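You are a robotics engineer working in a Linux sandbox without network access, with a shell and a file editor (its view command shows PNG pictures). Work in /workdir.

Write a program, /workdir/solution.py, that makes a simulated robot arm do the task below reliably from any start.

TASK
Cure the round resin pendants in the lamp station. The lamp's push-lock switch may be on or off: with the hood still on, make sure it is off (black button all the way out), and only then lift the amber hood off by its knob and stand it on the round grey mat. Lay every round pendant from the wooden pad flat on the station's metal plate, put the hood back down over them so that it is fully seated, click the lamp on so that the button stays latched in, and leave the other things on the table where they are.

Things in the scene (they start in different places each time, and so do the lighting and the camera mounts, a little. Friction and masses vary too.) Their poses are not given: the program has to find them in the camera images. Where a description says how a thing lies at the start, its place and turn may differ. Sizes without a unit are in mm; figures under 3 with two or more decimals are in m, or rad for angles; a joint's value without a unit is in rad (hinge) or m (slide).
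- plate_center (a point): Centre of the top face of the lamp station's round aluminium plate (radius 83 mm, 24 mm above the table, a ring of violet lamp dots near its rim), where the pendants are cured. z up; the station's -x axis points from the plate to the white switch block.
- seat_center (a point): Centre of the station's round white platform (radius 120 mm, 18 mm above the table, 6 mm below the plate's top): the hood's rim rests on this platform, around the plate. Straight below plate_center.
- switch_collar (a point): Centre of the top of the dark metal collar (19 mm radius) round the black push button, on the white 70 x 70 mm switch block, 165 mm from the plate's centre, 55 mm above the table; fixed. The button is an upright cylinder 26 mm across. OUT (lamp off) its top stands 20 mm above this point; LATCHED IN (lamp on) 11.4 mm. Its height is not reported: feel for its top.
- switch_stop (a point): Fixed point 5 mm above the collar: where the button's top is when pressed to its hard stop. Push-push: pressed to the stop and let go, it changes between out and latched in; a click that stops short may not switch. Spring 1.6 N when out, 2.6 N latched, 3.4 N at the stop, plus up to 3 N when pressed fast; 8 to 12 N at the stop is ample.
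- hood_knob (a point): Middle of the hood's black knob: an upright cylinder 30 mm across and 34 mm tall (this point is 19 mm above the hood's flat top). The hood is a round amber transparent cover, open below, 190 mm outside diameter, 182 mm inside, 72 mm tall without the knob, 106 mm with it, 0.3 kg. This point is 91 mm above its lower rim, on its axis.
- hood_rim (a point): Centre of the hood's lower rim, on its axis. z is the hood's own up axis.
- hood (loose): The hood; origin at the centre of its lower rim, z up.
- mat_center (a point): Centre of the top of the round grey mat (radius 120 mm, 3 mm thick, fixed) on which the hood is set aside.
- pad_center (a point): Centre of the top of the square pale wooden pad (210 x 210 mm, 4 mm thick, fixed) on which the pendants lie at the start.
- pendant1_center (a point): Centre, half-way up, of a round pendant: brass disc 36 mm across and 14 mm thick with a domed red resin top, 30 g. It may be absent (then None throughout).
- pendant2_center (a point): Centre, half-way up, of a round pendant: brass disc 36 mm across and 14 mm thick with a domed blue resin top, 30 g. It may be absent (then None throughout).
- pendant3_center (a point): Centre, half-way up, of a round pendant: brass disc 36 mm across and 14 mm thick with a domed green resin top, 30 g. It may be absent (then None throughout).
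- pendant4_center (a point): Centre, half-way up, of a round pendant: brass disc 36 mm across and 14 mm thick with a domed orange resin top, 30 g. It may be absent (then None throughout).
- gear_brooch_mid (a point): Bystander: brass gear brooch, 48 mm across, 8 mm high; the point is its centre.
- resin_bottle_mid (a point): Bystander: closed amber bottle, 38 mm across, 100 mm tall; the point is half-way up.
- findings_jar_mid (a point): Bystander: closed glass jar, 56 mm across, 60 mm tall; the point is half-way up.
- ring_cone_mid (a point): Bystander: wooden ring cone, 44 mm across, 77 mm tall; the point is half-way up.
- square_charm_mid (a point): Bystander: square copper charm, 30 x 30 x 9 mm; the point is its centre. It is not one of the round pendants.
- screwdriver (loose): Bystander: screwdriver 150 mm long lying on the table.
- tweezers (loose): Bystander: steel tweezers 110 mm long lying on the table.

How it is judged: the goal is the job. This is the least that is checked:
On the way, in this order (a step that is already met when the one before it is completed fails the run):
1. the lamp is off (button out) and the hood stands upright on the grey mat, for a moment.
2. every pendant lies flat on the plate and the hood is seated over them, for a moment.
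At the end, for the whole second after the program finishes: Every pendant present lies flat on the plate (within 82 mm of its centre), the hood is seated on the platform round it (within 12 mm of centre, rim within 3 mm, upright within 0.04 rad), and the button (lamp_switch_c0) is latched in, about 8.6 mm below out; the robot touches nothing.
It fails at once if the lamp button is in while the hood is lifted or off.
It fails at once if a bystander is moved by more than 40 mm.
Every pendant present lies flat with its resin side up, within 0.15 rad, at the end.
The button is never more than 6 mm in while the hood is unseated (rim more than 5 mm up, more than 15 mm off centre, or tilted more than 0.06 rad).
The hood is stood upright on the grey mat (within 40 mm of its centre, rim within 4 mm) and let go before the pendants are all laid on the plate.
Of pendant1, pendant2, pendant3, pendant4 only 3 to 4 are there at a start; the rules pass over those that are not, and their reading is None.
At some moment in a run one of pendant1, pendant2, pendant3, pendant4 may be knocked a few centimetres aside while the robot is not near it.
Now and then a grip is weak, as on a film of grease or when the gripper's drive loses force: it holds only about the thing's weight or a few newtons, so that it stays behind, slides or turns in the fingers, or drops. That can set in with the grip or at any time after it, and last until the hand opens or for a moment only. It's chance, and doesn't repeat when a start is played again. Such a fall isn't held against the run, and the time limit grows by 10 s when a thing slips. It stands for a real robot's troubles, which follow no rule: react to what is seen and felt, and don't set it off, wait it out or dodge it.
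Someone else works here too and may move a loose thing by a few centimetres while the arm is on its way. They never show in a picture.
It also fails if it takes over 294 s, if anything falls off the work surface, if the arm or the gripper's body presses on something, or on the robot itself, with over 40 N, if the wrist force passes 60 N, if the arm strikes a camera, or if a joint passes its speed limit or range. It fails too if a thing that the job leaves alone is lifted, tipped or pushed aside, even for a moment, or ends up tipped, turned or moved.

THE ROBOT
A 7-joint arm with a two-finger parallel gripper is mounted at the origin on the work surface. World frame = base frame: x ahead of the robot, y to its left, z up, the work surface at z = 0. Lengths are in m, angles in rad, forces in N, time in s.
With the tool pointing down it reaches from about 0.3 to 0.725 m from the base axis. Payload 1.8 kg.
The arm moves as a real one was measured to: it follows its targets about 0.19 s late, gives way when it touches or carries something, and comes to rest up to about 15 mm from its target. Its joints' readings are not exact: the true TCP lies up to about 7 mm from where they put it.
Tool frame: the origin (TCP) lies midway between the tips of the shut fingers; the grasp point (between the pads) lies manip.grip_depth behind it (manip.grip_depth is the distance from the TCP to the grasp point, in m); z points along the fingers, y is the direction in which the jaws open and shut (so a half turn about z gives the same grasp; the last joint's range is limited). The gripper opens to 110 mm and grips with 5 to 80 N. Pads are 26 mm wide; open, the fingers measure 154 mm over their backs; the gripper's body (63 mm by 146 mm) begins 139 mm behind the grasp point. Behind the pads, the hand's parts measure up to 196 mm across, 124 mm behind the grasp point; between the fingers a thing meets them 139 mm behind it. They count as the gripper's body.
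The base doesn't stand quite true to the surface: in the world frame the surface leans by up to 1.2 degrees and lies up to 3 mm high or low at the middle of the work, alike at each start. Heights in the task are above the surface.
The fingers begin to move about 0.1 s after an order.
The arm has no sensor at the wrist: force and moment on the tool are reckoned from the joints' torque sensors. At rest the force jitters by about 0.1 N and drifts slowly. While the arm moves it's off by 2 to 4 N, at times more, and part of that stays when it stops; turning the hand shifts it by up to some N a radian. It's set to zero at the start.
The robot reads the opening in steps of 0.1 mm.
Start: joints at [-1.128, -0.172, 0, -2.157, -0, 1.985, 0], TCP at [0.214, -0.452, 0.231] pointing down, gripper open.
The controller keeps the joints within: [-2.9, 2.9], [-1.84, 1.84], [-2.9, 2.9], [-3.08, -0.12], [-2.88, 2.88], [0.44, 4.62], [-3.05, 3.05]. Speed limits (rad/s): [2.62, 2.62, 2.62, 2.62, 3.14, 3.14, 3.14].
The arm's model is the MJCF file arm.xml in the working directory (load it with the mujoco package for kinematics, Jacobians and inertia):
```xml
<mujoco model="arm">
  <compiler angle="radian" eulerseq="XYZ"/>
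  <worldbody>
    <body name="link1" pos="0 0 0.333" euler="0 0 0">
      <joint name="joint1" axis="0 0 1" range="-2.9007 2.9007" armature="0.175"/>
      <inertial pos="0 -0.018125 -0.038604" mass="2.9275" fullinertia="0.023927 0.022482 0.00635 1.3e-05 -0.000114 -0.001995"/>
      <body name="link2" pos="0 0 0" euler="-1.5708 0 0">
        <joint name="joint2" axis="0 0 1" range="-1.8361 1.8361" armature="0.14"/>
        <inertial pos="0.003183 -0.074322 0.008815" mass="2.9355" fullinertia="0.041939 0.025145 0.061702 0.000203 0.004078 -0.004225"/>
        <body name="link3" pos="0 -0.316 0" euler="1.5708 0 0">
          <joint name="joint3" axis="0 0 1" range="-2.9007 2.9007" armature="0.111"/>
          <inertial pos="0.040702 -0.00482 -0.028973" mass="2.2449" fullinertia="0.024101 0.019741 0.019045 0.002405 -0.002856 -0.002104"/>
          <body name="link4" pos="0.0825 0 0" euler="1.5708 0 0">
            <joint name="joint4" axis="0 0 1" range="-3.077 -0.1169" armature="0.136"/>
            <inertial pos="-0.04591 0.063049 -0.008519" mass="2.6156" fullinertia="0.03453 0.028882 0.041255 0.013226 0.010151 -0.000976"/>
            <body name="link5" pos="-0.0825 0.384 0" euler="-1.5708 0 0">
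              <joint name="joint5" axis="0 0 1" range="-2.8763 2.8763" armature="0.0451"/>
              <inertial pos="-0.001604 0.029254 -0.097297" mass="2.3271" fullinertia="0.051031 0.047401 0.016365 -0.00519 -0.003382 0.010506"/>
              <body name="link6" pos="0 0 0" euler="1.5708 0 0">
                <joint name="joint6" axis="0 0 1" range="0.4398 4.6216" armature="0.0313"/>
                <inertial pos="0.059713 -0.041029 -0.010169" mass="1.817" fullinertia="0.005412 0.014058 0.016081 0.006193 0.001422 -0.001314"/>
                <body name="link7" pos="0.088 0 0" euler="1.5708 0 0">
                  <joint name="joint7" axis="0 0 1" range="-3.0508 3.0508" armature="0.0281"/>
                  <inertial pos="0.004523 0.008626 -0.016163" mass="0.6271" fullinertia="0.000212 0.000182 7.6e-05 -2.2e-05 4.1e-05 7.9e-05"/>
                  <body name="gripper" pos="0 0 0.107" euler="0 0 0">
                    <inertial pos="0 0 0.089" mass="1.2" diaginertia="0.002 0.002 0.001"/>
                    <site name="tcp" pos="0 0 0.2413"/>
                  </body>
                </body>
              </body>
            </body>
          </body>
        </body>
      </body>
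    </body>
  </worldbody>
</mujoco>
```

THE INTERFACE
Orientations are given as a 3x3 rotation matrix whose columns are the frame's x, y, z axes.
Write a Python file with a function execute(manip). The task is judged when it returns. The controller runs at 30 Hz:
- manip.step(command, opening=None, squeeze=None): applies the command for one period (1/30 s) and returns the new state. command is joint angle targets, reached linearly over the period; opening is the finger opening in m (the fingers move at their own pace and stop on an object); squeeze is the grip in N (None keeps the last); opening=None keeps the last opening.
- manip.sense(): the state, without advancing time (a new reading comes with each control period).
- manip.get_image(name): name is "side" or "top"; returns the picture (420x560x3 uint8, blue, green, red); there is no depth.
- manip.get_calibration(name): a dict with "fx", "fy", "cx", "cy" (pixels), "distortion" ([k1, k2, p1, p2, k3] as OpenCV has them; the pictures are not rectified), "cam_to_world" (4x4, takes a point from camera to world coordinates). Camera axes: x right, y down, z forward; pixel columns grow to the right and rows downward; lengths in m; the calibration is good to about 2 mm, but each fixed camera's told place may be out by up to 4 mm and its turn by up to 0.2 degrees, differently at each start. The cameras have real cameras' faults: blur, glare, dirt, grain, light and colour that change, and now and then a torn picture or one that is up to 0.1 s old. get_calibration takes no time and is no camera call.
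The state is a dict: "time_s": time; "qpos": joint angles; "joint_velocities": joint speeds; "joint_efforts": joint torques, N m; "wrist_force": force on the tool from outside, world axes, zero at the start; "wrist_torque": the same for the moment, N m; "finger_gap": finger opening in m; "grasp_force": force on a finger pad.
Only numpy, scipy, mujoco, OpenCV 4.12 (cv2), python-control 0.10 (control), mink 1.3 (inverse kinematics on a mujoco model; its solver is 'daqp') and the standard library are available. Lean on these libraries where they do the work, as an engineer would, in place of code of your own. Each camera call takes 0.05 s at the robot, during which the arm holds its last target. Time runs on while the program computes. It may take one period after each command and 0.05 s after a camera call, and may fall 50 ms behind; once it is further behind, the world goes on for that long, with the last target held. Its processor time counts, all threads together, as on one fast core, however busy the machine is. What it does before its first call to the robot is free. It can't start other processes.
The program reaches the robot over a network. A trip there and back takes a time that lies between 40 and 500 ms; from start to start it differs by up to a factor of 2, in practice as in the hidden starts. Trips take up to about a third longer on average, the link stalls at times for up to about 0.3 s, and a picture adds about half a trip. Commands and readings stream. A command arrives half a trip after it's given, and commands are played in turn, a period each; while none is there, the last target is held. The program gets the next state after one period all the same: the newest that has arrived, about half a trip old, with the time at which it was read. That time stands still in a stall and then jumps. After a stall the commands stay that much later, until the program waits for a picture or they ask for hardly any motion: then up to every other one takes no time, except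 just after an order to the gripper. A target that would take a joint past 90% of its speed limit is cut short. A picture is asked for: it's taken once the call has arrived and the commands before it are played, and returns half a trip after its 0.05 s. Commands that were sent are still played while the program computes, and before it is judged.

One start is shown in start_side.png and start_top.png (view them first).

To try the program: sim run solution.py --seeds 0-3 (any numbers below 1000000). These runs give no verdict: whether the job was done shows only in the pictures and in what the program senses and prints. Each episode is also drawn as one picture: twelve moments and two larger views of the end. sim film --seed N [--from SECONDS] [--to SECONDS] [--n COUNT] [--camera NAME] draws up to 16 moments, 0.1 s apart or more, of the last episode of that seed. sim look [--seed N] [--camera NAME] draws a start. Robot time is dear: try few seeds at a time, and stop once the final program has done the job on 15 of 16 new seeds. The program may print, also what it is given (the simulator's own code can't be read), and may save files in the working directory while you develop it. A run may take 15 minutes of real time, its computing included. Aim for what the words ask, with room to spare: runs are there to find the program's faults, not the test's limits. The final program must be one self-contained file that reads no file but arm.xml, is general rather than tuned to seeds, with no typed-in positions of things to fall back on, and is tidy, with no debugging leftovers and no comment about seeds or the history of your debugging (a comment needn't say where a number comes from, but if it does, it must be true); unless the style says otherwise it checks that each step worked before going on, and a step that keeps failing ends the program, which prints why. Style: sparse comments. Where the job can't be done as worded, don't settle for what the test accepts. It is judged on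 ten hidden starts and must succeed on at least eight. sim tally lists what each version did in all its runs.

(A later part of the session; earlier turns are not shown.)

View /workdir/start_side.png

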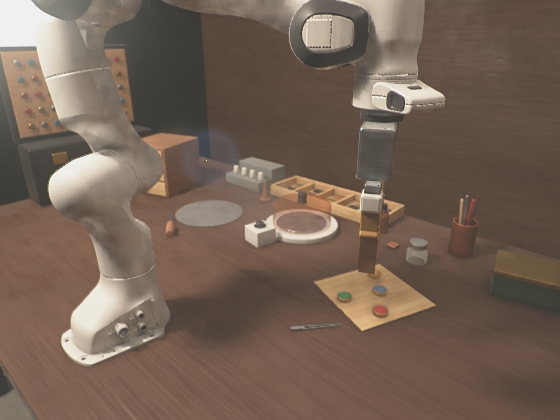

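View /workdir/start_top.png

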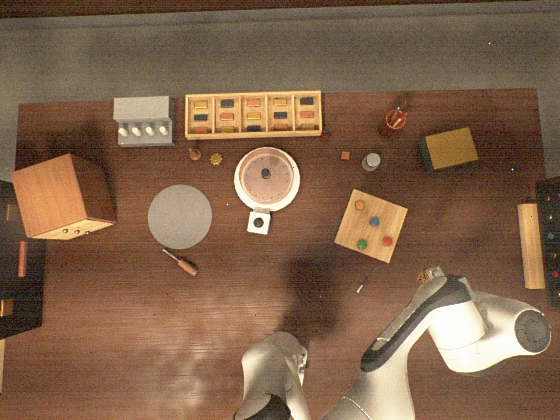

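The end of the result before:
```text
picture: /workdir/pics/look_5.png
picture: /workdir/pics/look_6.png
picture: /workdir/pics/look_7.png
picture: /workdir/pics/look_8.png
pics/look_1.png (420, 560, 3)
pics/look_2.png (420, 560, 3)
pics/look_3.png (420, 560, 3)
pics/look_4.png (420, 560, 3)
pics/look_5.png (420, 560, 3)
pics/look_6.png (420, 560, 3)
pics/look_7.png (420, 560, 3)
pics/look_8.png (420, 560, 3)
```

```bash
cd /workdir; python3 -c "
import cv2,numpy as np
I=[cv2.imread(f'pics/look_{i}.png') for i in range(1,9)]
cv2.imwrite('m1.png',np.vstack([np.hstack(I[4:6]),np.hstack(I[6:8])]))
cv2.imwrite('m2.png',np.vstack([np.hstack(I[0:2]),np.hstack(I[2:4])]))
"
```

View /workdir/m1.png

View /workdir/m2.png

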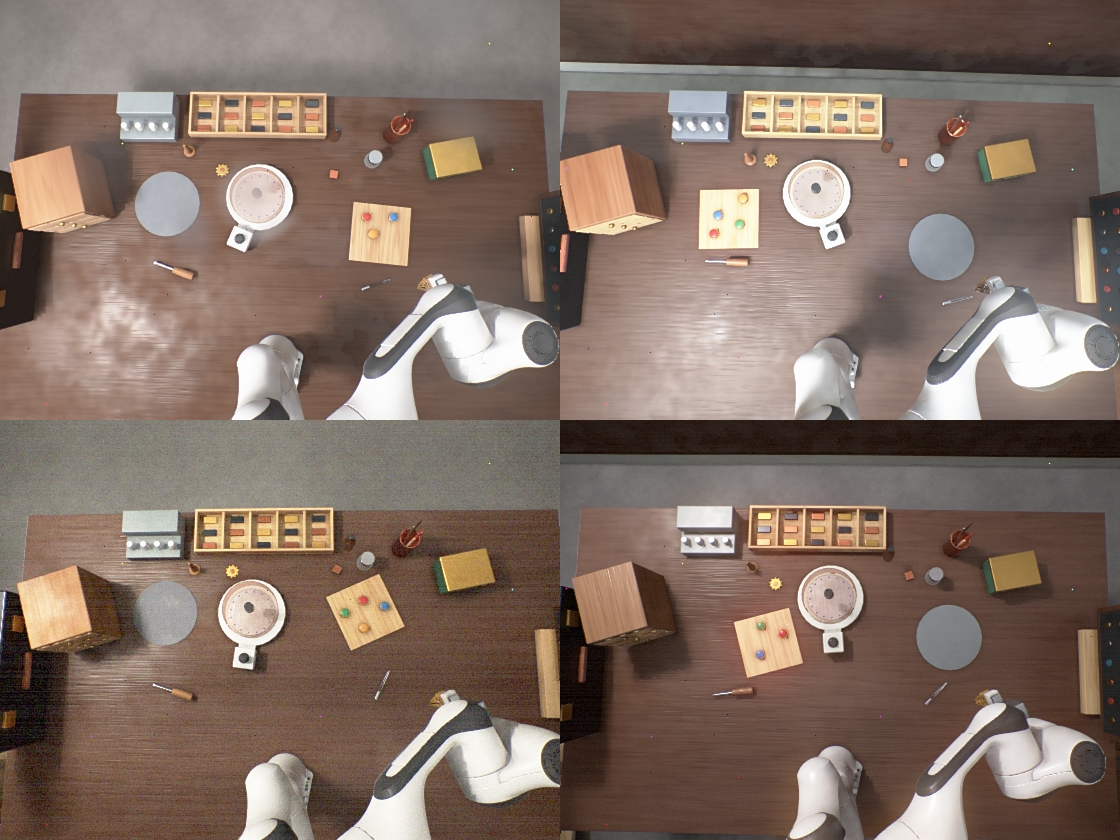

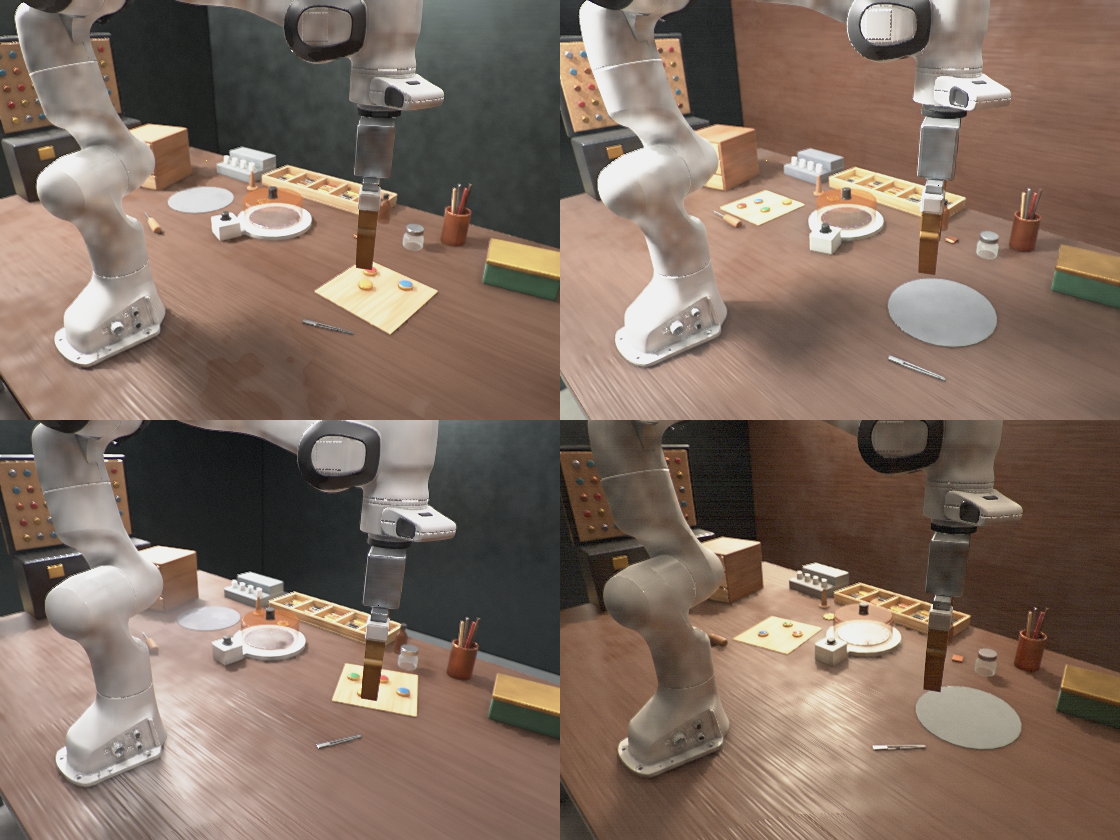

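```bash
mkdir -p /workdir/dev /workdir/data; cd /workdir; cat > dev/probe0.py <<'E'
import pickle, numpy as np, mujoco, mink, time
def execute(manip):
    m=mujoco.MjModel.from_xml_path('arm.xml')
    cfg=mink.Configuration(m)
    ft=mink.FrameTask('tcp','site',1.0,0.3,lm_damping=0.0)
    pt=mink.PostureTask(m,1e-3)
    log=[];ims=[]
    s=manip.sense(); print(s, manip.grip_depth, [a for a in dir(manip) if a[0]!='_'])
    cal={n:manip.get_calibration(n) for n in('top','side')}; print(cal)
    def snap(tag):
        for n in('top','side'):
            ims.append((tag,n,manip.get_image(n),manip.sense()))
    snap('a');snap('a');snap('a')
    cfg.update(np.array(s['qpos'])); pt.set_target(np.array(s['qpos']))
    T=cfg.get_transform_frame_to_world('tcp','site'); print(T.as_matrix())
    p=T.translation().copy(); R=T.rotation().as_matrix(); yaw=np.arctan2(R[1,0],R[0,0])
    def go(p1,y1,dur,hold,op=None):
        nonlocal p,yaw
        n=int(dur*30);p1=np.array(p1)
        for i in range(n+int(hold*30)):
            u=min(1,(i+1)/n);u=u**3*(10-15*u+6*u*u)
            pp=p+(p1-p)*u;y=yaw+(y1-yaw)*u
            R=np.array([[np.cos(y),np.sin(y),0],[np.sin(y),-np.cos(y),0],[0,0,-1]])
            ft.set_target(mink.SE3.from_rotation_and_translation(mink.SO3.from_matrix(R),pp))
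            t0=time.process_time()
            for k in range(2):
                cfg.integrate_inplace(mink.solve_ik(cfg,[ft,pt],1.0,'daqp',1e-9),1.0)
            dt=time.process_time()-t0
            st=manip.step(cfg.q.copy(),op)
            log.append((pp,y,cfg.q.copy(),st,dt))
        p,yaw=p1,y1
    go([.45,-.3,.16],-.6,2,1.5); snap('b')
    go([.40,0,.2],0,2,1.0,0.0); snap('c')
    go([.40,0,.14],0,1,1.0); snap('d')
    go([.40,0,.11],0,3,1.0)
    go([.40,0,.2],0,1,1.0)
    go([.5,.3,.16],.6,2,1.0,0.07); snap('e')
    go([.5,.3,.16],.6+1.57,2,1.0); snap('f')
    pickle.dump((cal,log,ims),open('data/p0.pkl','wb'))
E
sim run dev/probe0.py --seeds 0; (for s in $(seq 4 43); do sim look --seed $s --camera top; done >/dev/null 2>&1 &)
```

```text
seed 0: ran (24.66 s)
  peaks (forces smoothed over 0.04 s; joint_speed as a share of its limit): {'wrist_N': 1.15, 'joint_speed': 0.45}
  printed:
    {'time_s': 0.0, 'qpos': array([-1.12800412e+00, -1.72827503e-01,  2.41843600e-04, -2.15587243e+00,
           -1.44812278e-07,  1.98528666e+00,  2.44310551e-05]), 'joint_velocities': array([-0.00292985, -0.00112261, -0.00233501, -0.00043244,  0.00158921,
            0.00377294,  0.00042131]), 'joint_efforts': array([ -0.29997837, -26.20487047,  -0.51797225,  24.95247671,
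             0.72469765,   2.59628376,  -0.04822838]), 'wrist_force': array([0., 0., 0.]), 'wrist_torque': array([-0.00166714, -0.00107837, -0.00250765]), 'grasp_force': 0.0, 'finger_gap': 0.11055899999999999} 0.0189 ['IKError', 'get_calibration', 'get_image', 'grip_depth', 'sense', 'step']
    {'top': {'fx': 343.7175, 'fy': 343.1925, 'cx': 281.565, 'cy': 212.78125, 'distortion': array([-0.05363,  0.0599 ,  0.00045,  0.00134, -0.0205 ]), 'cam_to_world': array([[ 0.01250642, -0.99342351,  0.11381263,  0.3567303 ],
           [-0.99980661, -0.01069611,  0.01650282, -0.03465967],
           [-0.01517694, -0.11399701, -0.99336516,  1.2361837 ],
           [ 0.        ,  0.        ,  0.        ,  1.        ]])}, 'side': {'fx': 405.74333333333334, 'fy': 405.88916666666665, 'cx': 281.18, 'cy': 209.58166666666665, 'distortion': array([ 8.700e-03, -5.664e-02, -3.500e-04,  8.000e-05,  3.764e-02]), 'cam_to_world': array([[ 0.64882688, -0.32351975,  0.688737  , -0.32882295],
           [-0.76066492, -0.25159681,  0.59840448, -0.73138657],
           [-0.02031164, -0.91215899, -0.4093329 ,  0.57448512],
           [ 0.        ,  0.        ,  0.        ,  1.        ]])}}
    [[ 4.28657430e-01 -9.03466625e-01  9.29828033e-04  2.14594676e-01]
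     [-9.03464323e-01 -4.28658437e-01 -2.04008331e-03 -4.52264999e-01]
     [ 2.24172581e-03  3.44304145e-05 -9.99997487e-01  2.32108755e-01]
     [ 0.00000000e+00  0.00000000e+00  0.00000000e+00  1.00000000e+00]]
seed 0 drawn, picture: /workdir/pics/film_1_0.png
1 run
```

```bash
cd /workdir; cat > dev/a0.py <<'E'
import pickle,numpy as np,mujoco,cv2
cal,log,ims=pickle.load(open('data/p0.pkl','rb'))
m=mujoco.MjModel.from_xml_path('arm.xml');d=mujoco.MjData(m)
np.set_printoptions(precision=2,suppress=True,linewidth=200)
for i,(pp,y,q,st,dt) in enumerate(log):
    if i%6: continue
    d.qpos[:]=st['qpos'];mujoco.mj_kinematics(m,d)
    print(i,'%.2f'%st['time_s'],pp*1e3,(d.site_xpos[0]-pp)*1e3,(st['qpos']-q)*1e3,st['wrist_force'],'%.4f %.1fms'%(st['finger_gap'],dt*1e3))
T=[i for i in ims if i[1]=='top'][2:];S=[i for i in ims if i[1]=='side'][2:]
for L,n in((T,'m1'),(S,'m2')):
    I=[x[2] for x in L];cv2.imwrite(n+'.png',np.vstack([np.hstack(I[:3]),np.hstack(I[3:6])]))
print([(i[0],round(i[3]['time_s'],2)) for i in ims])
E
python3 dev/a0.py; python3 -c "import matplotlib"
```

View /workdir/m1.png

View /workdir/m2.png

View /workdir/pics/film_1_0.png

```text
0 1.05 [ 214.61 -452.26  232.11] [-0.02 -0.03  0.  ] [-0.01 -2.23 -0.05 -2.91 -0.03  2.96  0.  ] [-0.08 -0.35  0.03] 0.1106 3.1ms
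6 1.24 [ 217.71 -450.25  231.15] [-3.11 -2.01  0.95] [-3.52 -1.4  -3.62  0.45 -0.68  0.4   0.16] [-0.04 -0.29  0.09] 0.1106 0.0ms
12 1.45 [ 231.43 -441.37  226.95] [-15.7  -10.36   5.16] [-19.01   1.24 -17.18  14.19  -3.74 -10.69   0.77] [-0.4  -0.05 -0.25] 0.1106 2.2ms
18 1.63 [ 258.34 -423.97  218.71] [-34.92 -23.94  13.33] [-42.76   1.49 -38.52  35.62  -9.83 -32.21   1.54] [-0.72 -0.5  -0.17] 0.1106 0.0ms
24 1.85 [ 296.19 -399.49  207.11] [-51.08 -32.97  20.61] [-60.7   -9.37 -55.26  44.5  -17.59 -60.16   1.57] [-1.27 -0.77 -0.2 ] 0.1106 0.0ms
30 2.04 [ 339.65 -371.38  193.8 ] [-62.61 -39.69  24.83] [-72.02 -35.48 -66.78  27.26 -22.09 -70.12  -0.05] [-1.42  0.31 -0.82] 0.1106 1.7ms
36 2.25 [ 381.95 -344.01  180.84] [-61.12 -38.    24.53] [-68.15 -62.   -63.08  -3.28 -14.94 -64.09  -3.75] [-2.23 -0.16  0.27] 0.1106 1.0ms
42 2.45 [ 416.63 -321.58  170.22] [-53.27 -31.18  21.1 ] [-56.79 -76.9  -50.42 -30.21  -4.68 -49.15  -8.35] [-1.89  0.58 -0.27] 0.1106 0.0ms
48 2.64 [ 439.19 -306.99  163.31] [-41.83 -19.01  14.24] [-40.82 -77.13 -32.81 -49.71   4.98 -29.12 -10.93] [-1.22  0.28 -0.18] 0.1106 0.0ms
54 2.85 [ 448.8  -300.77  160.37] [-23.34  -4.72   8.06] [-19.46 -53.78 -13.03 -39.82  10.13 -16.94 -12.42] [-2.35 -0.5  -0.59] 0.1106 0.0ms
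60 3.03 [ 450. -300.  160.] [-10.29   3.22   4.3 ] [ -5.66 -30.07  -2.47 -22.27  10.8  -12.77 -12.66] [-1.49  0.53 -1.04] 0.1106 0.0ms
66 3.24 [ 450. -300.  160.] [-5.44  4.83  2.64] [ -1.55 -17.6   -0.04 -11.88  10.8  -12.43 -12.68] [-2.47 -0.74 -0.15] 0.1106 0.0ms
72 3.44 [ 450. -300.  160.] [-4.79  4.48  2.82] [ -1.57 -16.2   -0.02  -9.92  10.8  -12.39 -12.65] [-3.2  -0.38 -0.14] 0.1106 3.1ms
78 3.64 [ 450. -300.  160.] [-4.68  4.42  2.94] [ -1.55 -16.21  -0.04  -9.65  10.81 -12.41 -12.66] [-3.41  0.   -0.2 ] 0.1106 2.5ms
84 3.84 [ 450. -300.  160.] [-4.69  4.42  2.93] [ -1.55 -16.21  -0.03  -9.67  10.79 -12.41 -12.66] [-3.56 -0.07 -0.23] 0.1106 1.0ms
90 4.04 [ 450. -300.  160.] [-4.69  4.39  2.95] [ -1.58 -16.23  -0.05  -9.65  10.8  -12.39 -12.65] [-3.54  0.2  -0.16] 0.1106 0.8ms
96 4.24 [ 450. -300.  160.] [-4.69  4.41  2.94] [ -1.58 -16.2   -0.02  -9.65  10.81 -12.4  -12.66] [-3.46  0.18 -0.07] 0.1106 0.0ms
102 4.45 [ 450. -300.  160.] [-4.68  4.42  2.92] [ -1.54 -16.18  -0.04  -9.66  10.81 -12.39 -12.67] [-3.42  0.17 -0.33] 0.1106 0.0ms
108 5.00 [ 449.87 -299.2   160.11] [-4.56  3.61  2.83] [ -1.92 -14.43  -0.66  -7.83  10.24 -12.55 -11.73] [-3.52  0.14 -0.31] 0.1106 2.1ms
114 5.20 [ 448.23 -289.35  161.42] [-2.92 -6.25  1.51] [ -6.88   7.32  -8.1   14.18   3.22 -13.58  -0.58] [-3.59  0.09 -0.24] 0.0649 1.9ms
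120 5.41 [ 443.91 -263.44  164.87] [  2.94 -29.81  -1.96] [-21.82  63.78 -22.17  68.89 -16.68 -14.25  28.48] [-3.24 -0.55 -0.1 ] 0.0025 0.0ms
126 5.61 [ 436.92 -221.52  170.46] [ 14.19 -57.76  -7.68] [-46.68 142.48 -31.13 136.37 -51.4   -8.78  66.46] [-2.98 -0.8  -0.36] 0.0004 0.0ms
132 5.80 [ 428.12 -168.69  177.51] [ 22.74 -78.53 -12.18] [-81.67 195.99 -32.48 168.07 -81.     8.44  87.22] [-3.38 -0.84 -0.99] 0.0004 0.0ms
138 6.01 [ 418.82 -112.94  184.94] [ 29.32 -82.06 -12.18] [-106.87  198.78  -28.    151.09  -84.83   35.76   81.5 ] [-2.85 -0.36 -1.22] 0.0004 1.2ms
144 6.21 [410.49 -62.96 191.6 ] [ 28.91 -73.87 -10.31] [-110.71  168.84  -25.75  113.86  -77.2    46.07   65.7 ] [-3.28 -1.69 -0.65] 0.0004 0.0ms
150 6.41 [404.34 -26.02 196.53] [ 24.02 -56.25  -6.84] [-89.17 120.25 -22.01  73.85 -62.53  41.    49.4 ] [-4.19 -1.08 -0.32] 0.0004 1.7ms
156 6.59 [400.96  -5.76 199.23] [ 18.57 -37.14  -3.42] [-57.81  77.56 -15.25  46.11 -47.68  31.8   38.86] [-4.28 -0.79  0.04] 0.0004 1.6ms
162 6.80 [400.02  -0.11 199.99] [ 12.93 -15.25   0.16] [-19.58  40.55  -4.27  27.54 -31.73  20.47  30.64] [-5.55 -0.41 -0.87] 0.0004 1.2ms
168 7.00 [400.   0. 200.] [10.34 -5.86  1.66] [ -2.    24.9   -0.04  19.92 -24.61  16.24  24.74] [-5.09 -1.07 -0.84] 0.0004 0.0ms
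174 7.19 [400.   0. 200.] [ 9.69 -5.38  1.36] [ -0.92  23.25  -0.01  17.99 -23.76  16.19  20.67] [-4.59 -1.17 -0.59] 0.0004 0.8ms
180 7.41 [400.   0. 200.] [ 9.44 -5.39  1.12] [ -0.92  23.24  -0.02  17.44 -23.71  16.18  19.68] [-4.24 -1.47 -0.82] 0.0004 0.0ms
186 7.61 [400.   0. 200.] [ 9.45 -5.4   1.11] [ -0.93  23.26  -0.03  17.44 -23.69  16.19  19.54] [-3.94 -1.4  -0.85] 0.0004 0.0ms
192 7.81 [400.   0. 200.] [ 9.45 -5.39  1.12] [ -0.91  23.25  -0.03  17.45 -23.69  16.19  19.52] [-3.88 -1.34 -0.94] 0.0004 0.0ms
198 8.36 [400.     0.   198.85] [ 9.45 -5.39  2.28] [ -1.31  22.07  -0.36  19.63 -23.75  12.89  19.29] [-3.86 -1.37 -0.82] 0.0004 0.0ms
204 8.56 [400.     0.   187.41] [ 9.21 -5.41 13.46] [ -4.64   9.76  -4.12  40.17 -24.29 -19.98  17.21] [-3.86 -0.92 -0.31] 0.0004 0.0ms
210 8.76 [400.     0.   166.26] [ 5.08 -5.56 30.35] [ -9.4  -16.78 -11.75  67.52 -23.65 -82.1   12.07] [-3.02 -1.2  -0.26] 0.0004 2.3ms
216 8.96 [400.     0.   147.31] [ 0.52 -6.15 35.74] [ -10.96  -40.69  -13.96   66.21  -20.84 -108.77    7.23] [-5.3  -2.37  0.69] 0.0004 1.2ms
222 9.16 [400.     0.   140.16] [-0.8  -6.41 21.32] [ -8.55 -29.31  -7.87  36.7  -19.59 -68.25   5.32] [-3.99 -0.6  -0.09] 0.0004 0.0ms
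228 9.36 [400.   0. 140.] [-2.2  -6.09  6.6 ] [ -7.54  -5.41  -3.3   16.22 -19.58 -31.1    5.25] [-2.99 -0.45 -0.94] 0.0004 1.9ms
234 9.57 [400.   0. 140.] [-2.13 -5.85  4.  ] [ -7.45   1.24  -3.04  14.66 -19.58 -25.35   5.27] [-4.38 -1.7  -0.47] 0.0004 0.0ms
240 9.75 [400.   0. 140.] [-1.98 -5.68  4.05] [ -6.94   1.24  -3.07  14.68 -19.59 -24.94   5.28] [-4.53 -2.23 -0.53] 0.0004 0.0ms
246 9.97 [400.   0. 140.] [-1.99 -5.64  4.04] [ -6.85   1.24  -3.08  14.65 -19.58 -24.94   5.27] [-4.52 -2.29 -0.36] 0.0004 0.0ms
252 10.17 [400.   0. 140.] [-1.98 -5.63  4.04] [ -6.83   1.24  -3.04  14.66 -19.58 -24.91   5.28] [-4.52 -2.22 -0.25] 0.0004 0.7ms
258 10.72 [400.     0.   139.98] [-1.98 -5.63  4.06] [ -6.83   1.22  -3.07  14.71 -19.58 -24.98   5.25] [-4.43 -2.25 -0.22] 0.0004 1.6ms
264 10.93 [400.     0.   139.65] [-1.97 -5.62  4.4 ] [ -6.84   0.64  -3.21  15.18 -19.54 -25.98   5.16] [-4.44 -2.23 -0.29] 0.0004 1.2ms
270 11.12 [400.     0.   138.73] [-1.91 -5.66  5.33] [ -6.91  -0.92  -3.67  16.48 -19.44 -28.63   4.9 ] [-4.55 -2.32 -0.42] 0.0004 0.0ms
276 11.33 [400.     0.   137.07] [-1.66 -5.69  7.06] [ -6.99  -3.78  -4.4   18.89 -19.24 -33.06   4.45] [-5.1  -2.32 -0.76] 0.0004 0.0ms
282 11.53 [400.     0.   134.66] [-1.28 -5.7   9.24] [ -7.04  -7.68  -5.12  21.65 -18.92 -38.27   3.74] [-4.99 -1.79 -0.57] 0.0004 0.0ms
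288 11.72 [400.     0.   131.61] [-1.17 -5.73 10.47] [ -7.1  -10.67  -5.46  22.64 -18.51 -41.29   2.82] [-4.02 -1.55 -0.12] 0.0004 0.8ms
294 11.93 [400.    0.  128.1] [-1.19 -5.69 10.89] [ -7.06 -12.05  -5.83  22.81 -17.94 -42.8    1.77] [-3.08 -1.08 -0.17] 0.0004 0.0ms
300 12.12 [400.     0.   124.38] [-1.13 -5.63 11.43] [ -6.99 -13.44  -6.3   23.32 -17.28 -44.63   0.59] [-3.72 -1.44 -0.11] 0.0004 0.0ms
306 12.32 [400.    0.  120.7] [-1.05 -5.5  11.47] [ -6.82 -14.01  -6.52  23.06 -16.48 -44.86  -0.65] [-5.1  -0.08  0.23] 0.0004 1.0ms
312 12.53 [400.     0.   117.32] [-1.01 -5.32 10.91] [ -6.54 -13.45  -6.52  22.04 -15.73 -43.37  -1.82] [-3.85 -0.68  0.04] 0.0004 1.5ms
318 12.72 [400.     0.   114.46] [-0.96 -5.14 10.34] [ -6.28 -12.65  -6.55  21.16 -15.04 -41.83  -2.83] [-4.04 -0.88  0.11] 0.0004 0.0ms
324 12.93 [400.     0.   112.29] [-0.93 -4.92  9.37] [ -6.03 -10.91  -6.36  19.89 -14.44 -39.11  -3.64] [-3.81 -1.66  0.24] 0.0004 2.5ms
330 13.12 [400.     0.   110.88] [-0.9  -4.73  8.27] [ -5.85  -8.74  -6.08  18.58 -14.06 -35.95  -4.18] [-3.94 -1.42  0.7 ] 0.0004 1.9ms
336 13.33 [400.     0.   110.18] [-0.91 -4.56  7.14] [ -5.77  -6.37  -5.69  17.35 -13.86 -32.75  -4.43] [-5.23 -2.06  0.3 ] 0.0004 1.5ms
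342 13.53 [400.   0. 110.] [-0.88 -4.45  6.35] [ -5.75  -4.59  -5.41  16.59 -13.81 -30.49  -4.46] [-5.61 -1.07  0.38] 0.0004 2.3ms
348 13.73 [400.   0. 110.] [-0.88 -4.4   5.99] [ -5.74  -3.73  -5.28  16.31 -13.83 -29.54  -4.54] [-5.09 -1.67  0.21] 0.0004 1.0ms
354 13.93 [400.   0. 110.] [-0.88 -4.38  5.97] [ -5.74  -3.65  -5.26  16.3  -13.79 -29.48  -4.51] [-5.15 -1.55  0.29] 0.0004 0.0ms
360 14.13 [400.   0. 110.] [-0.85 -4.39  5.98] [ -5.74  -3.66  -5.26  16.32 -13.82 -29.43  -4.5 ] [-5.19 -1.56  0.25] 0.0004 0.0ms
366 14.33 [400.   0. 110.] [-0.85 -4.39  5.98] [ -5.72  -3.65  -5.28  16.32 -13.82 -29.45  -4.5 ] [-5.22 -1.57  0.27] 0.0004 0.0ms
372 14.53 [400.   0. 110.] [-0.85 -4.38  5.99] [ -5.74  -3.65  -5.26  16.35 -13.8  -29.5   -4.5 ] [-5.26 -1.6   0.32] 0.0004 0.0ms
378 14.73 [400.     0.   111.73] [-0.85 -4.39  4.26] [ -5.96  -0.12  -4.31  14.23 -14.31 -23.92  -3.86] [-5.19 -1.6   0.27] 0.0004 0.5ms
384 14.93 [400.     0.   128.89] [ -0.85  -4.37 -12.9 ] [ -7.04  32.96   4.78  -8.04 -18.08  30.49   2.01] [-5.16 -1.62  0.23] 0.0004 0.0ms
390 15.12 [400.     0.   160.61] [  0.98  -4.48 -42.66] [ -4.55  82.24  19.11 -52.69 -20.98 127.72  10.5 ] [-6.15 -1.32 -0.82] 0.0004 0.0ms
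396 15.32 [400.     0.   189.03] [  4.06  -3.93 -51.11] [  1.66  89.69  23.4  -68.53 -20.61 154.    16.36] [-4.9  -0.74 -1.57] 0.0004 0.0ms
402 15.53 [400.     0.   199.76] [  6.3   -3.74 -25.56] [  4.68  48.48  11.61 -32.18 -19.97  84.19  18.23] [-4.33 -1.87 -0.86] 0.0004 1.3ms
408 15.72 [400.   0. 200.] [ 7.34 -3.45 -3.87] [  4.76  15.03   4.19  -2.5  -19.95  33.25  18.23] [-3.2  -0.57  0.23] 0.0004 2.1ms
414 15.92 [400.   0. 200.] [ 7.01 -3.45 -0.47] [  4.75   7.61   3.66   0.42 -19.96  25.78  18.25] [-5.25 -0.68 -1.36] 0.0004 0.0ms
420 16.13 [400.   0. 200.] [ 6.8  -3.41 -0.52] [  4.76   7.61   3.64   0.43 -19.96  25.14  18.24] [-5.05 -0.34 -1.17] 0.0004 0.0ms
426 16.32 [400.   0. 200.] [ 6.79 -3.4  -0.54] [  4.76   7.63   3.65   0.43 -19.92  25.12  18.26] [-5.15 -0.41 -1.11] 0.0004 0.0ms
432 16.52 [400.   0. 200.] [ 6.8  -3.41 -0.53] [  4.75   7.63   3.64   0.46 -19.94  25.11  18.26] [-5.1  -0.39 -1.15] 0.0004 1.8ms
438 16.73 [400.27   0.8  199.89] [ 6.52 -4.22 -0.43] [  3.88   6.79   2.51  -0.12 -20.23  24.69  18.  ] [-5.1  -0.32 -1.13] 0.0004 0.0ms
444 16.93 [403.55  10.65 198.58] [  3.25 -14.05   0.88] [ -6.33  -3.65 -11.53  -7.18 -23.32  19.63  15.08] [-5.   -0.43 -1.16] 0.0393 0.0ms
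450 17.13 [412.19  36.56 195.13] [ -5.39 -38.47   4.08] [-29.69 -35.02 -46.97 -29.22 -27.15   5.77   4.02] [-4.96 -1.98 -0.04] 0.0696 0.0ms
456 17.32 [426.16  78.48 189.54] [-17.83 -64.48   8.22] [-45.35 -91.25 -86.96 -68.72 -18.45 -17.37 -12.45] [-4.78 -3.43 -0.61] 0.0700 1.4ms
462 17.52 [443.77 131.31 182.49] [-28.98 -81.68  12.63] [ -38.39 -157.   -119.56 -112.9    14.98  -44.56  -38.87] [-5.77 -1.98 -1.19] 0.0700 0.0ms
468 17.72 [462.35 187.06 175.06] [-33.48 -90.15  15.49] [ -25.76 -224.85 -138.18 -160.24   87.76  -46.23  -77.  ] [-5.29 -1.88 -0.32] 0.0700 2.3ms
474 17.93 [479.01 237.04 168.4 ] [-33.06 -80.72  15.07] [ -46.12 -267.68  -97.33 -186.21  173.85  -23.57 -110.76] [-4.83 -3.22  0.24] 0.0700 0.0ms
480 18.12 [491.33 273.98 163.47] [-29.3 -66.6  14. ] [ -98.43 -256.04  -15.13 -181.22  180.68    2.96 -102.76] [-5.03 -2.24 -0.81] 0.0700 0.0ms
486 18.32 [498.08 294.24 160.77] [-20.33 -43.92  12.35] [ -96.06 -181.24   22.87 -135.81  121.79   15.41  -65.34] [-5.13 -4.32  0.17] 0.0700 4.0ms
492 18.53 [499.96 299.89 160.01] [ -9.38 -16.59   7.18] [-54.18 -86.05  23.8  -69.49  58.35  19.24 -35.58] [-4.85 -2.9   0.94] 0.0700 0.0ms
498 18.72 [500. 300. 160.] [-3.81 -3.98  2.4 ] [-28.21 -35.59  15.36 -33.86  31.58  19.3  -26.69] [-6.38 -3.91 -0.7 ] 0.0700 1.1ms
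504 18.93 [500. 300. 160.] [-0.69 -0.31  0.87] [-19.54 -17.18  10.8  -19.65  22.11  19.3  -26.05] [-4.24 -4.66 -0.39] 0.0700 2.7ms
510 19.12 [500. 300. 160.] [0.03 0.25 1.32] [-18.56 -15.93  10.39 -17.45  21.05  19.32 -26.04] [-4.43 -4.56 -0.36] 0.0700 0.0ms
516 19.33 [500. 300. 160.] [0.06 0.42 1.43] [-18.27 -15.93  10.38 -17.22  20.92  19.31 -26.04] [-4.74 -4.18 -0.7 ] 0.0700 0.0ms
522 19.52 [500. 300. 160.] [0.07 0.43 1.43] [-18.25 -15.92  10.38 -17.21  20.89  19.32 -26.03] [-4.59 -4.25 -0.67] 0.0700 0.0ms
528 20.08 [500. 300. 160.] [0.05 0.42 1.42] [-17.94 -15.97  10.04 -17.22  21.    19.31 -21.88] [-4.63 -4.05 -0.58] 0.0700 0.9ms
534 20.28 [500. 300. 160.] [0.09 0.37 1.42] [-13.96 -16.68   5.81 -17.27  21.85  19.45  28.77] [-4.73 -4.29 -0.66] 0.0700 2.0ms
540 20.48 [500. 300. 160.] [0.34 0.14 1.42] [ -2.13 -18.6   -5.63 -17.34  21.01  19.81 152.57] [-3.75 -4.29 -0.84] 0.0700 0.0ms
546 20.68 [500. 300. 160.] [ 0.6  -0.19  1.4 ] [ 16.22 -21.96 -24.92 -17.5   23.95  20.47 283.76] [-5.18 -4.1  -0.71] 0.0700 1.2ms
552 20.88 [500. 300. 160.] [0.51 0.11 1.11] [ 39.59 -25.58 -48.33 -17.58  27.91  21.46 373.1 ] [-6.16 -4.78 -0.78] 0.0700 0.0ms
558 21.09 [500. 300. 160.] [-0.14  1.39  0.86] [ 51.67 -27.94 -58.73 -17.84  31.01  22.7  404.45] [-4.21 -6.17 -0.49] 0.0700 0.0ms
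564 21.28 [500. 300. 160.] [0.08 1.39 0.74] [ 54.2  -29.71 -62.3  -18.09  33.6   24.07 392.65] [-4.25 -4.84 -0.43] 0.0700 2.6ms
570 21.49 [500. 300. 160.] [0.39 1.37 0.46] [ 47.19 -28.87 -55.82 -18.15  32.98  25.3  301.86] [-3.49 -6.81 -0.86] 0.0700 0.0ms
576 21.68 [500. 300. 160.] [0.58 1.62 0.23] [ 36.49 -26.37 -44.54 -18.01  30.03  26.13 196.91] [-2.22 -7.57 -0.36] 0.0700 1.1ms
582 21.88 [500. 300. 160.] [0.75 1.87 0.03] [ 22.75 -22.29 -29.67 -17.64  25.06  26.37  84.18] [-1.79 -8.13  0.7 ] 0.0700 0.0ms
588 22.09 [500. 300. 160.] [ 0.9   2.08 -0.11] [ 14.48 -19.27 -20.61 -17.15  21.71  26.4   20.47] [-1.88 -7.5  -0.06] 0.0700 0.9ms
594 22.15 [500. 300. 160.] [ 0.92  2.11 -0.15] [ 13.65 -18.82 -19.65 -17.04  21.26  26.37  13.79] [-1.61 -7.58 -0.4 ] 0.0700 0.0ms
600 22.49 [500. 300. 160.] [ 0.9   2.35 -0.15] [ 12.88 -18.2  -18.31 -16.79  20.43  26.37   4.4 ] [-1.55 -7.2  -0.43] 0.0700 0.0ms
606 22.69 [500. 300. 160.] [ 0.89  2.36 -0.15] [ 12.86 -18.19 -18.25 -16.8   20.38  26.37   3.98] [-1.48 -7.31 -0.45] 0.0700 0.0ms
612 22.89 [500. 300. 160.] [ 0.92  2.35 -0.14] [ 12.84 -18.2  -18.25 -16.77  20.36  26.38   3.88] [-1.37 -7.16 -0.41] 0.0700 0.0ms
[('a', 0.13), ('a', 0.27), ('a', 0.47), ('a', 0.66), ('a', 0.84), ('a', 1.01), ('b', 4.69), ('b', 4.87), ('c', 8.06), ('c', 8.22), ('d', 10.43), ('d', 10.59), ('e', 19.78), ('e', 19.95), ('f', 23.13), ('f', 23.32)]
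```

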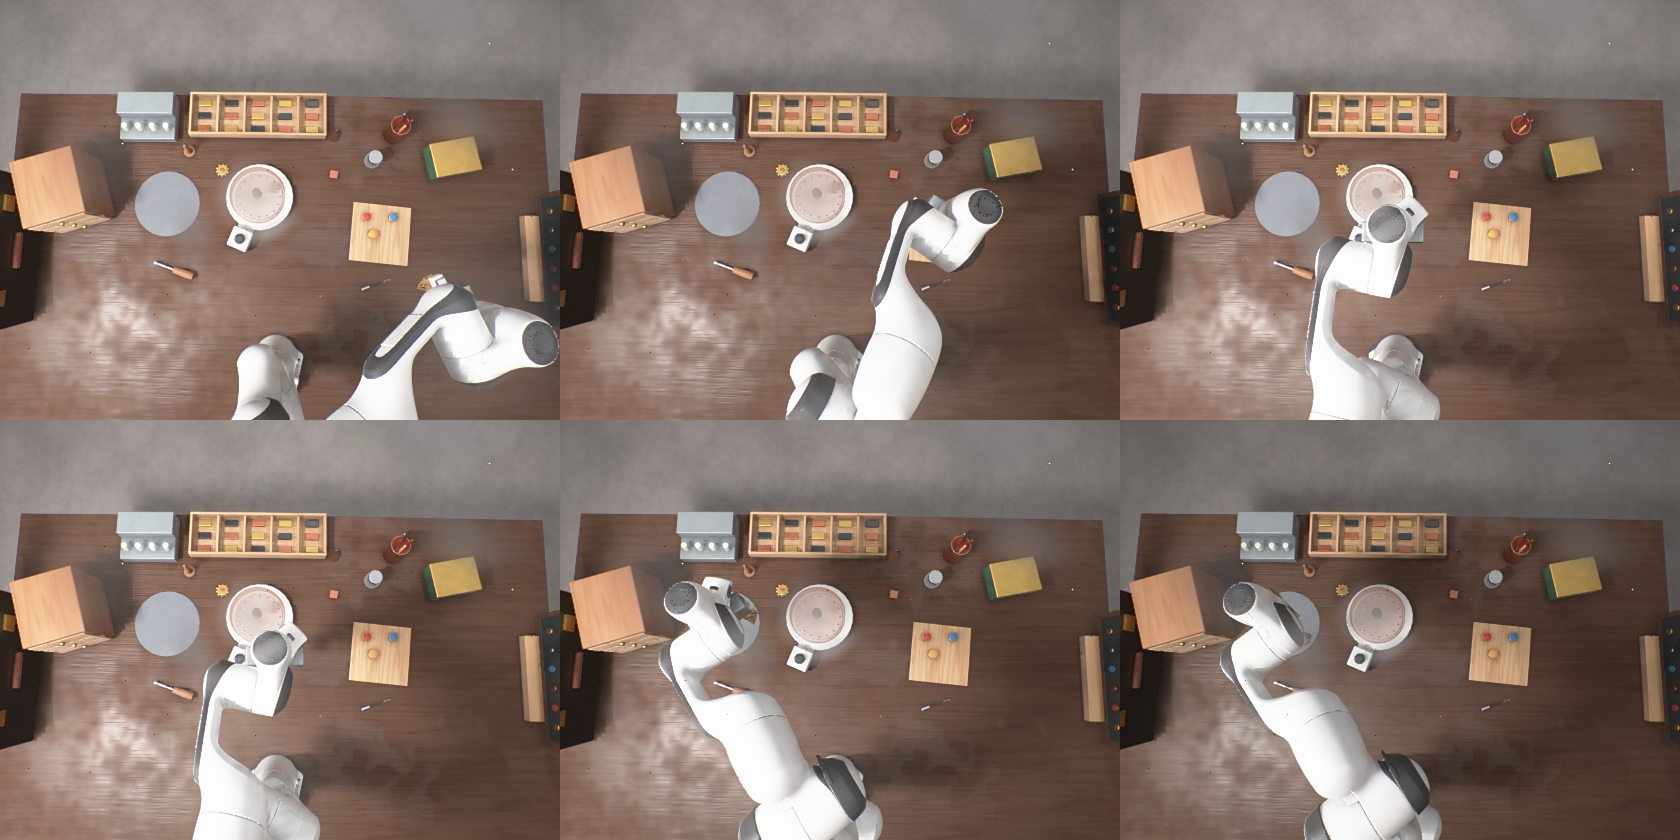

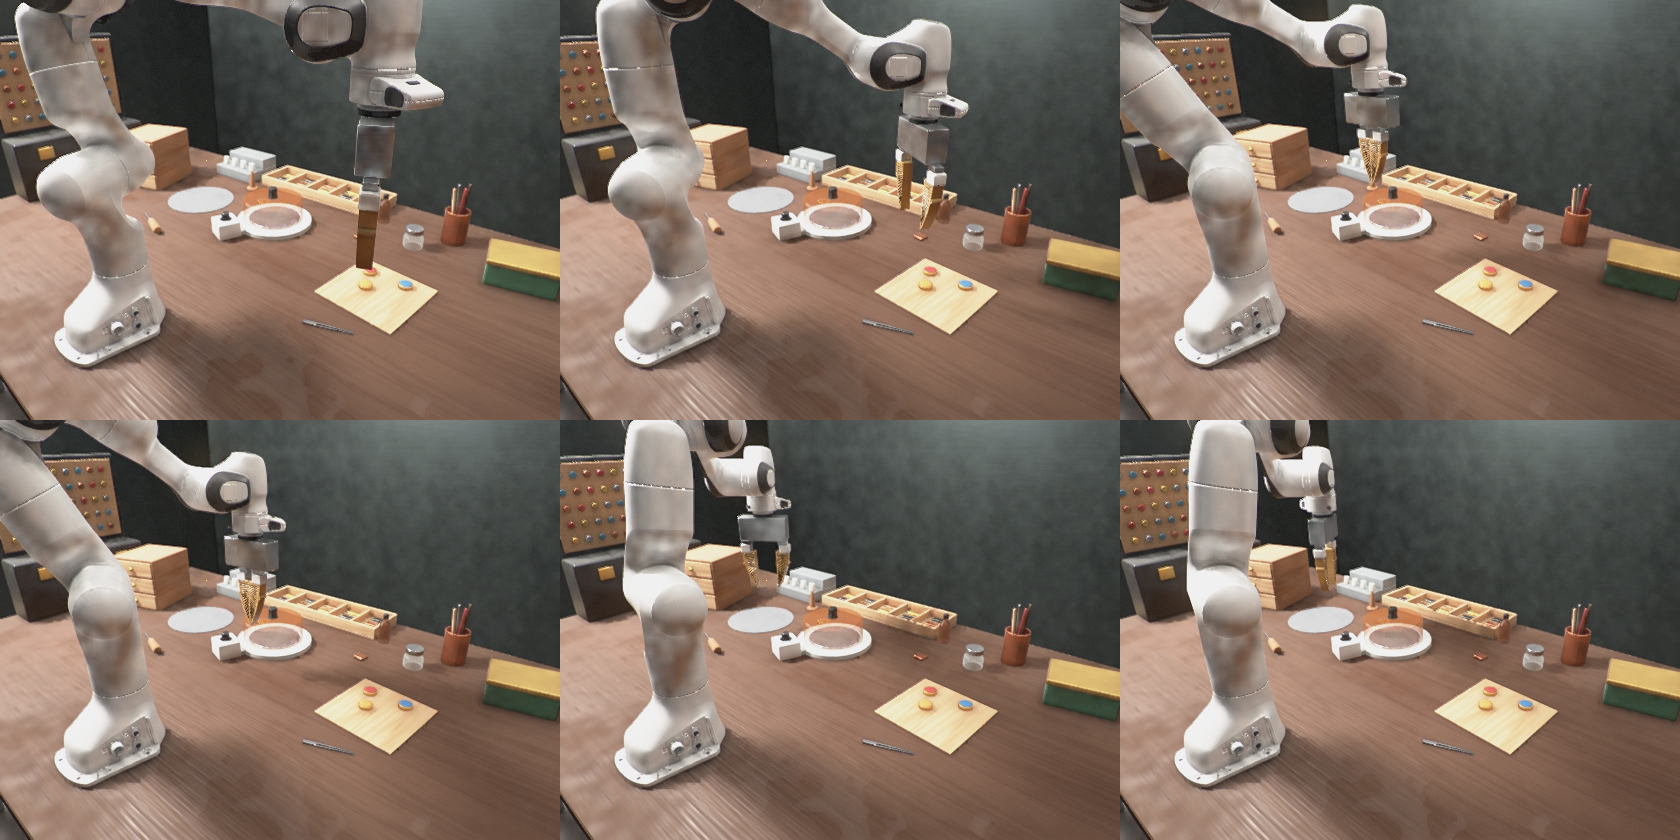

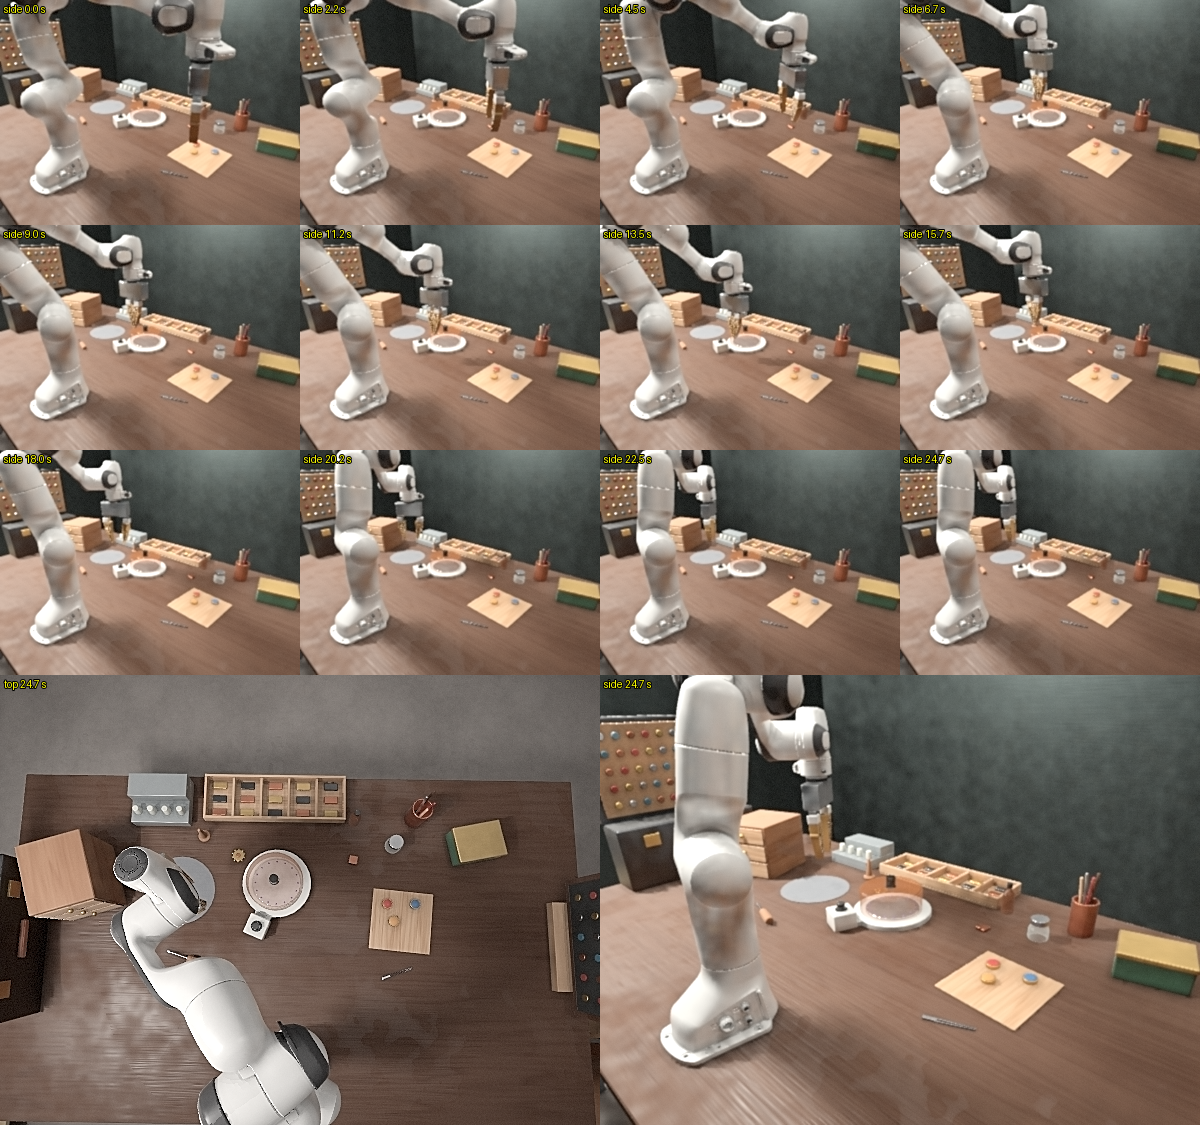

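```bash
cd /workdir; cat > dev/a1.py <<'E'
import pickle,numpy as np,mujoco,cv2
import matplotlib; matplotlib.use('Agg'); import matplotlib.pyplot as plt
cal,log,ims=pickle.load(open('data/p0.pkl','rb'))
m=mujoco.MjModel.from_xml_path('arm.xml');d=mujoco.MjData(m)
Kq=np.diag([40,30,50,25,35,25,10.]);Kx=np.diag([750,750,750,15,15,15.])
Dq=np.diag([4,6,5,5,3,2,1.]);Dx=np.diag([37,37,37,2,2,2.])
T=[];V=[];F=[];t=[]
L=4
for i in range(L,len(log)):
    st=log[i][3];q=log[i-L][2]
    d.qpos[:]=st['qpos'];mujoco.mj_forward(m,d)
    J=np.zeros((6,7));mujoco.mj_jacSite(m,d,J[:3],J[3:],0)
    v=st['joint_velocities']
    T.append((Kq+J.T@Kx@J)@(q-st['qpos'])-(Dq+J.T@Dx@J)@v);V.append(v);F.append(st['wrist_force']);t.append(st['time_s'])
T=np.array(T);V=np.array(V);F=np.array(F)
fig,a=plt.subplots(8,1,figsize=(16,16))
for j in range(7):
    a[j].plot(t,T[:,j]);a[j].plot(t,np.tanh(V[:,j]/.02)*.5,alpha=.5);a[j].grid()
a[7].plot(t,F);a[7].grid()
plt.tight_layout();plt.savefig('m1.png',dpi=80)
E
python3 dev/a1.py; ls pics | wc -l
```

View /workdir/m1.png

```text
16
```

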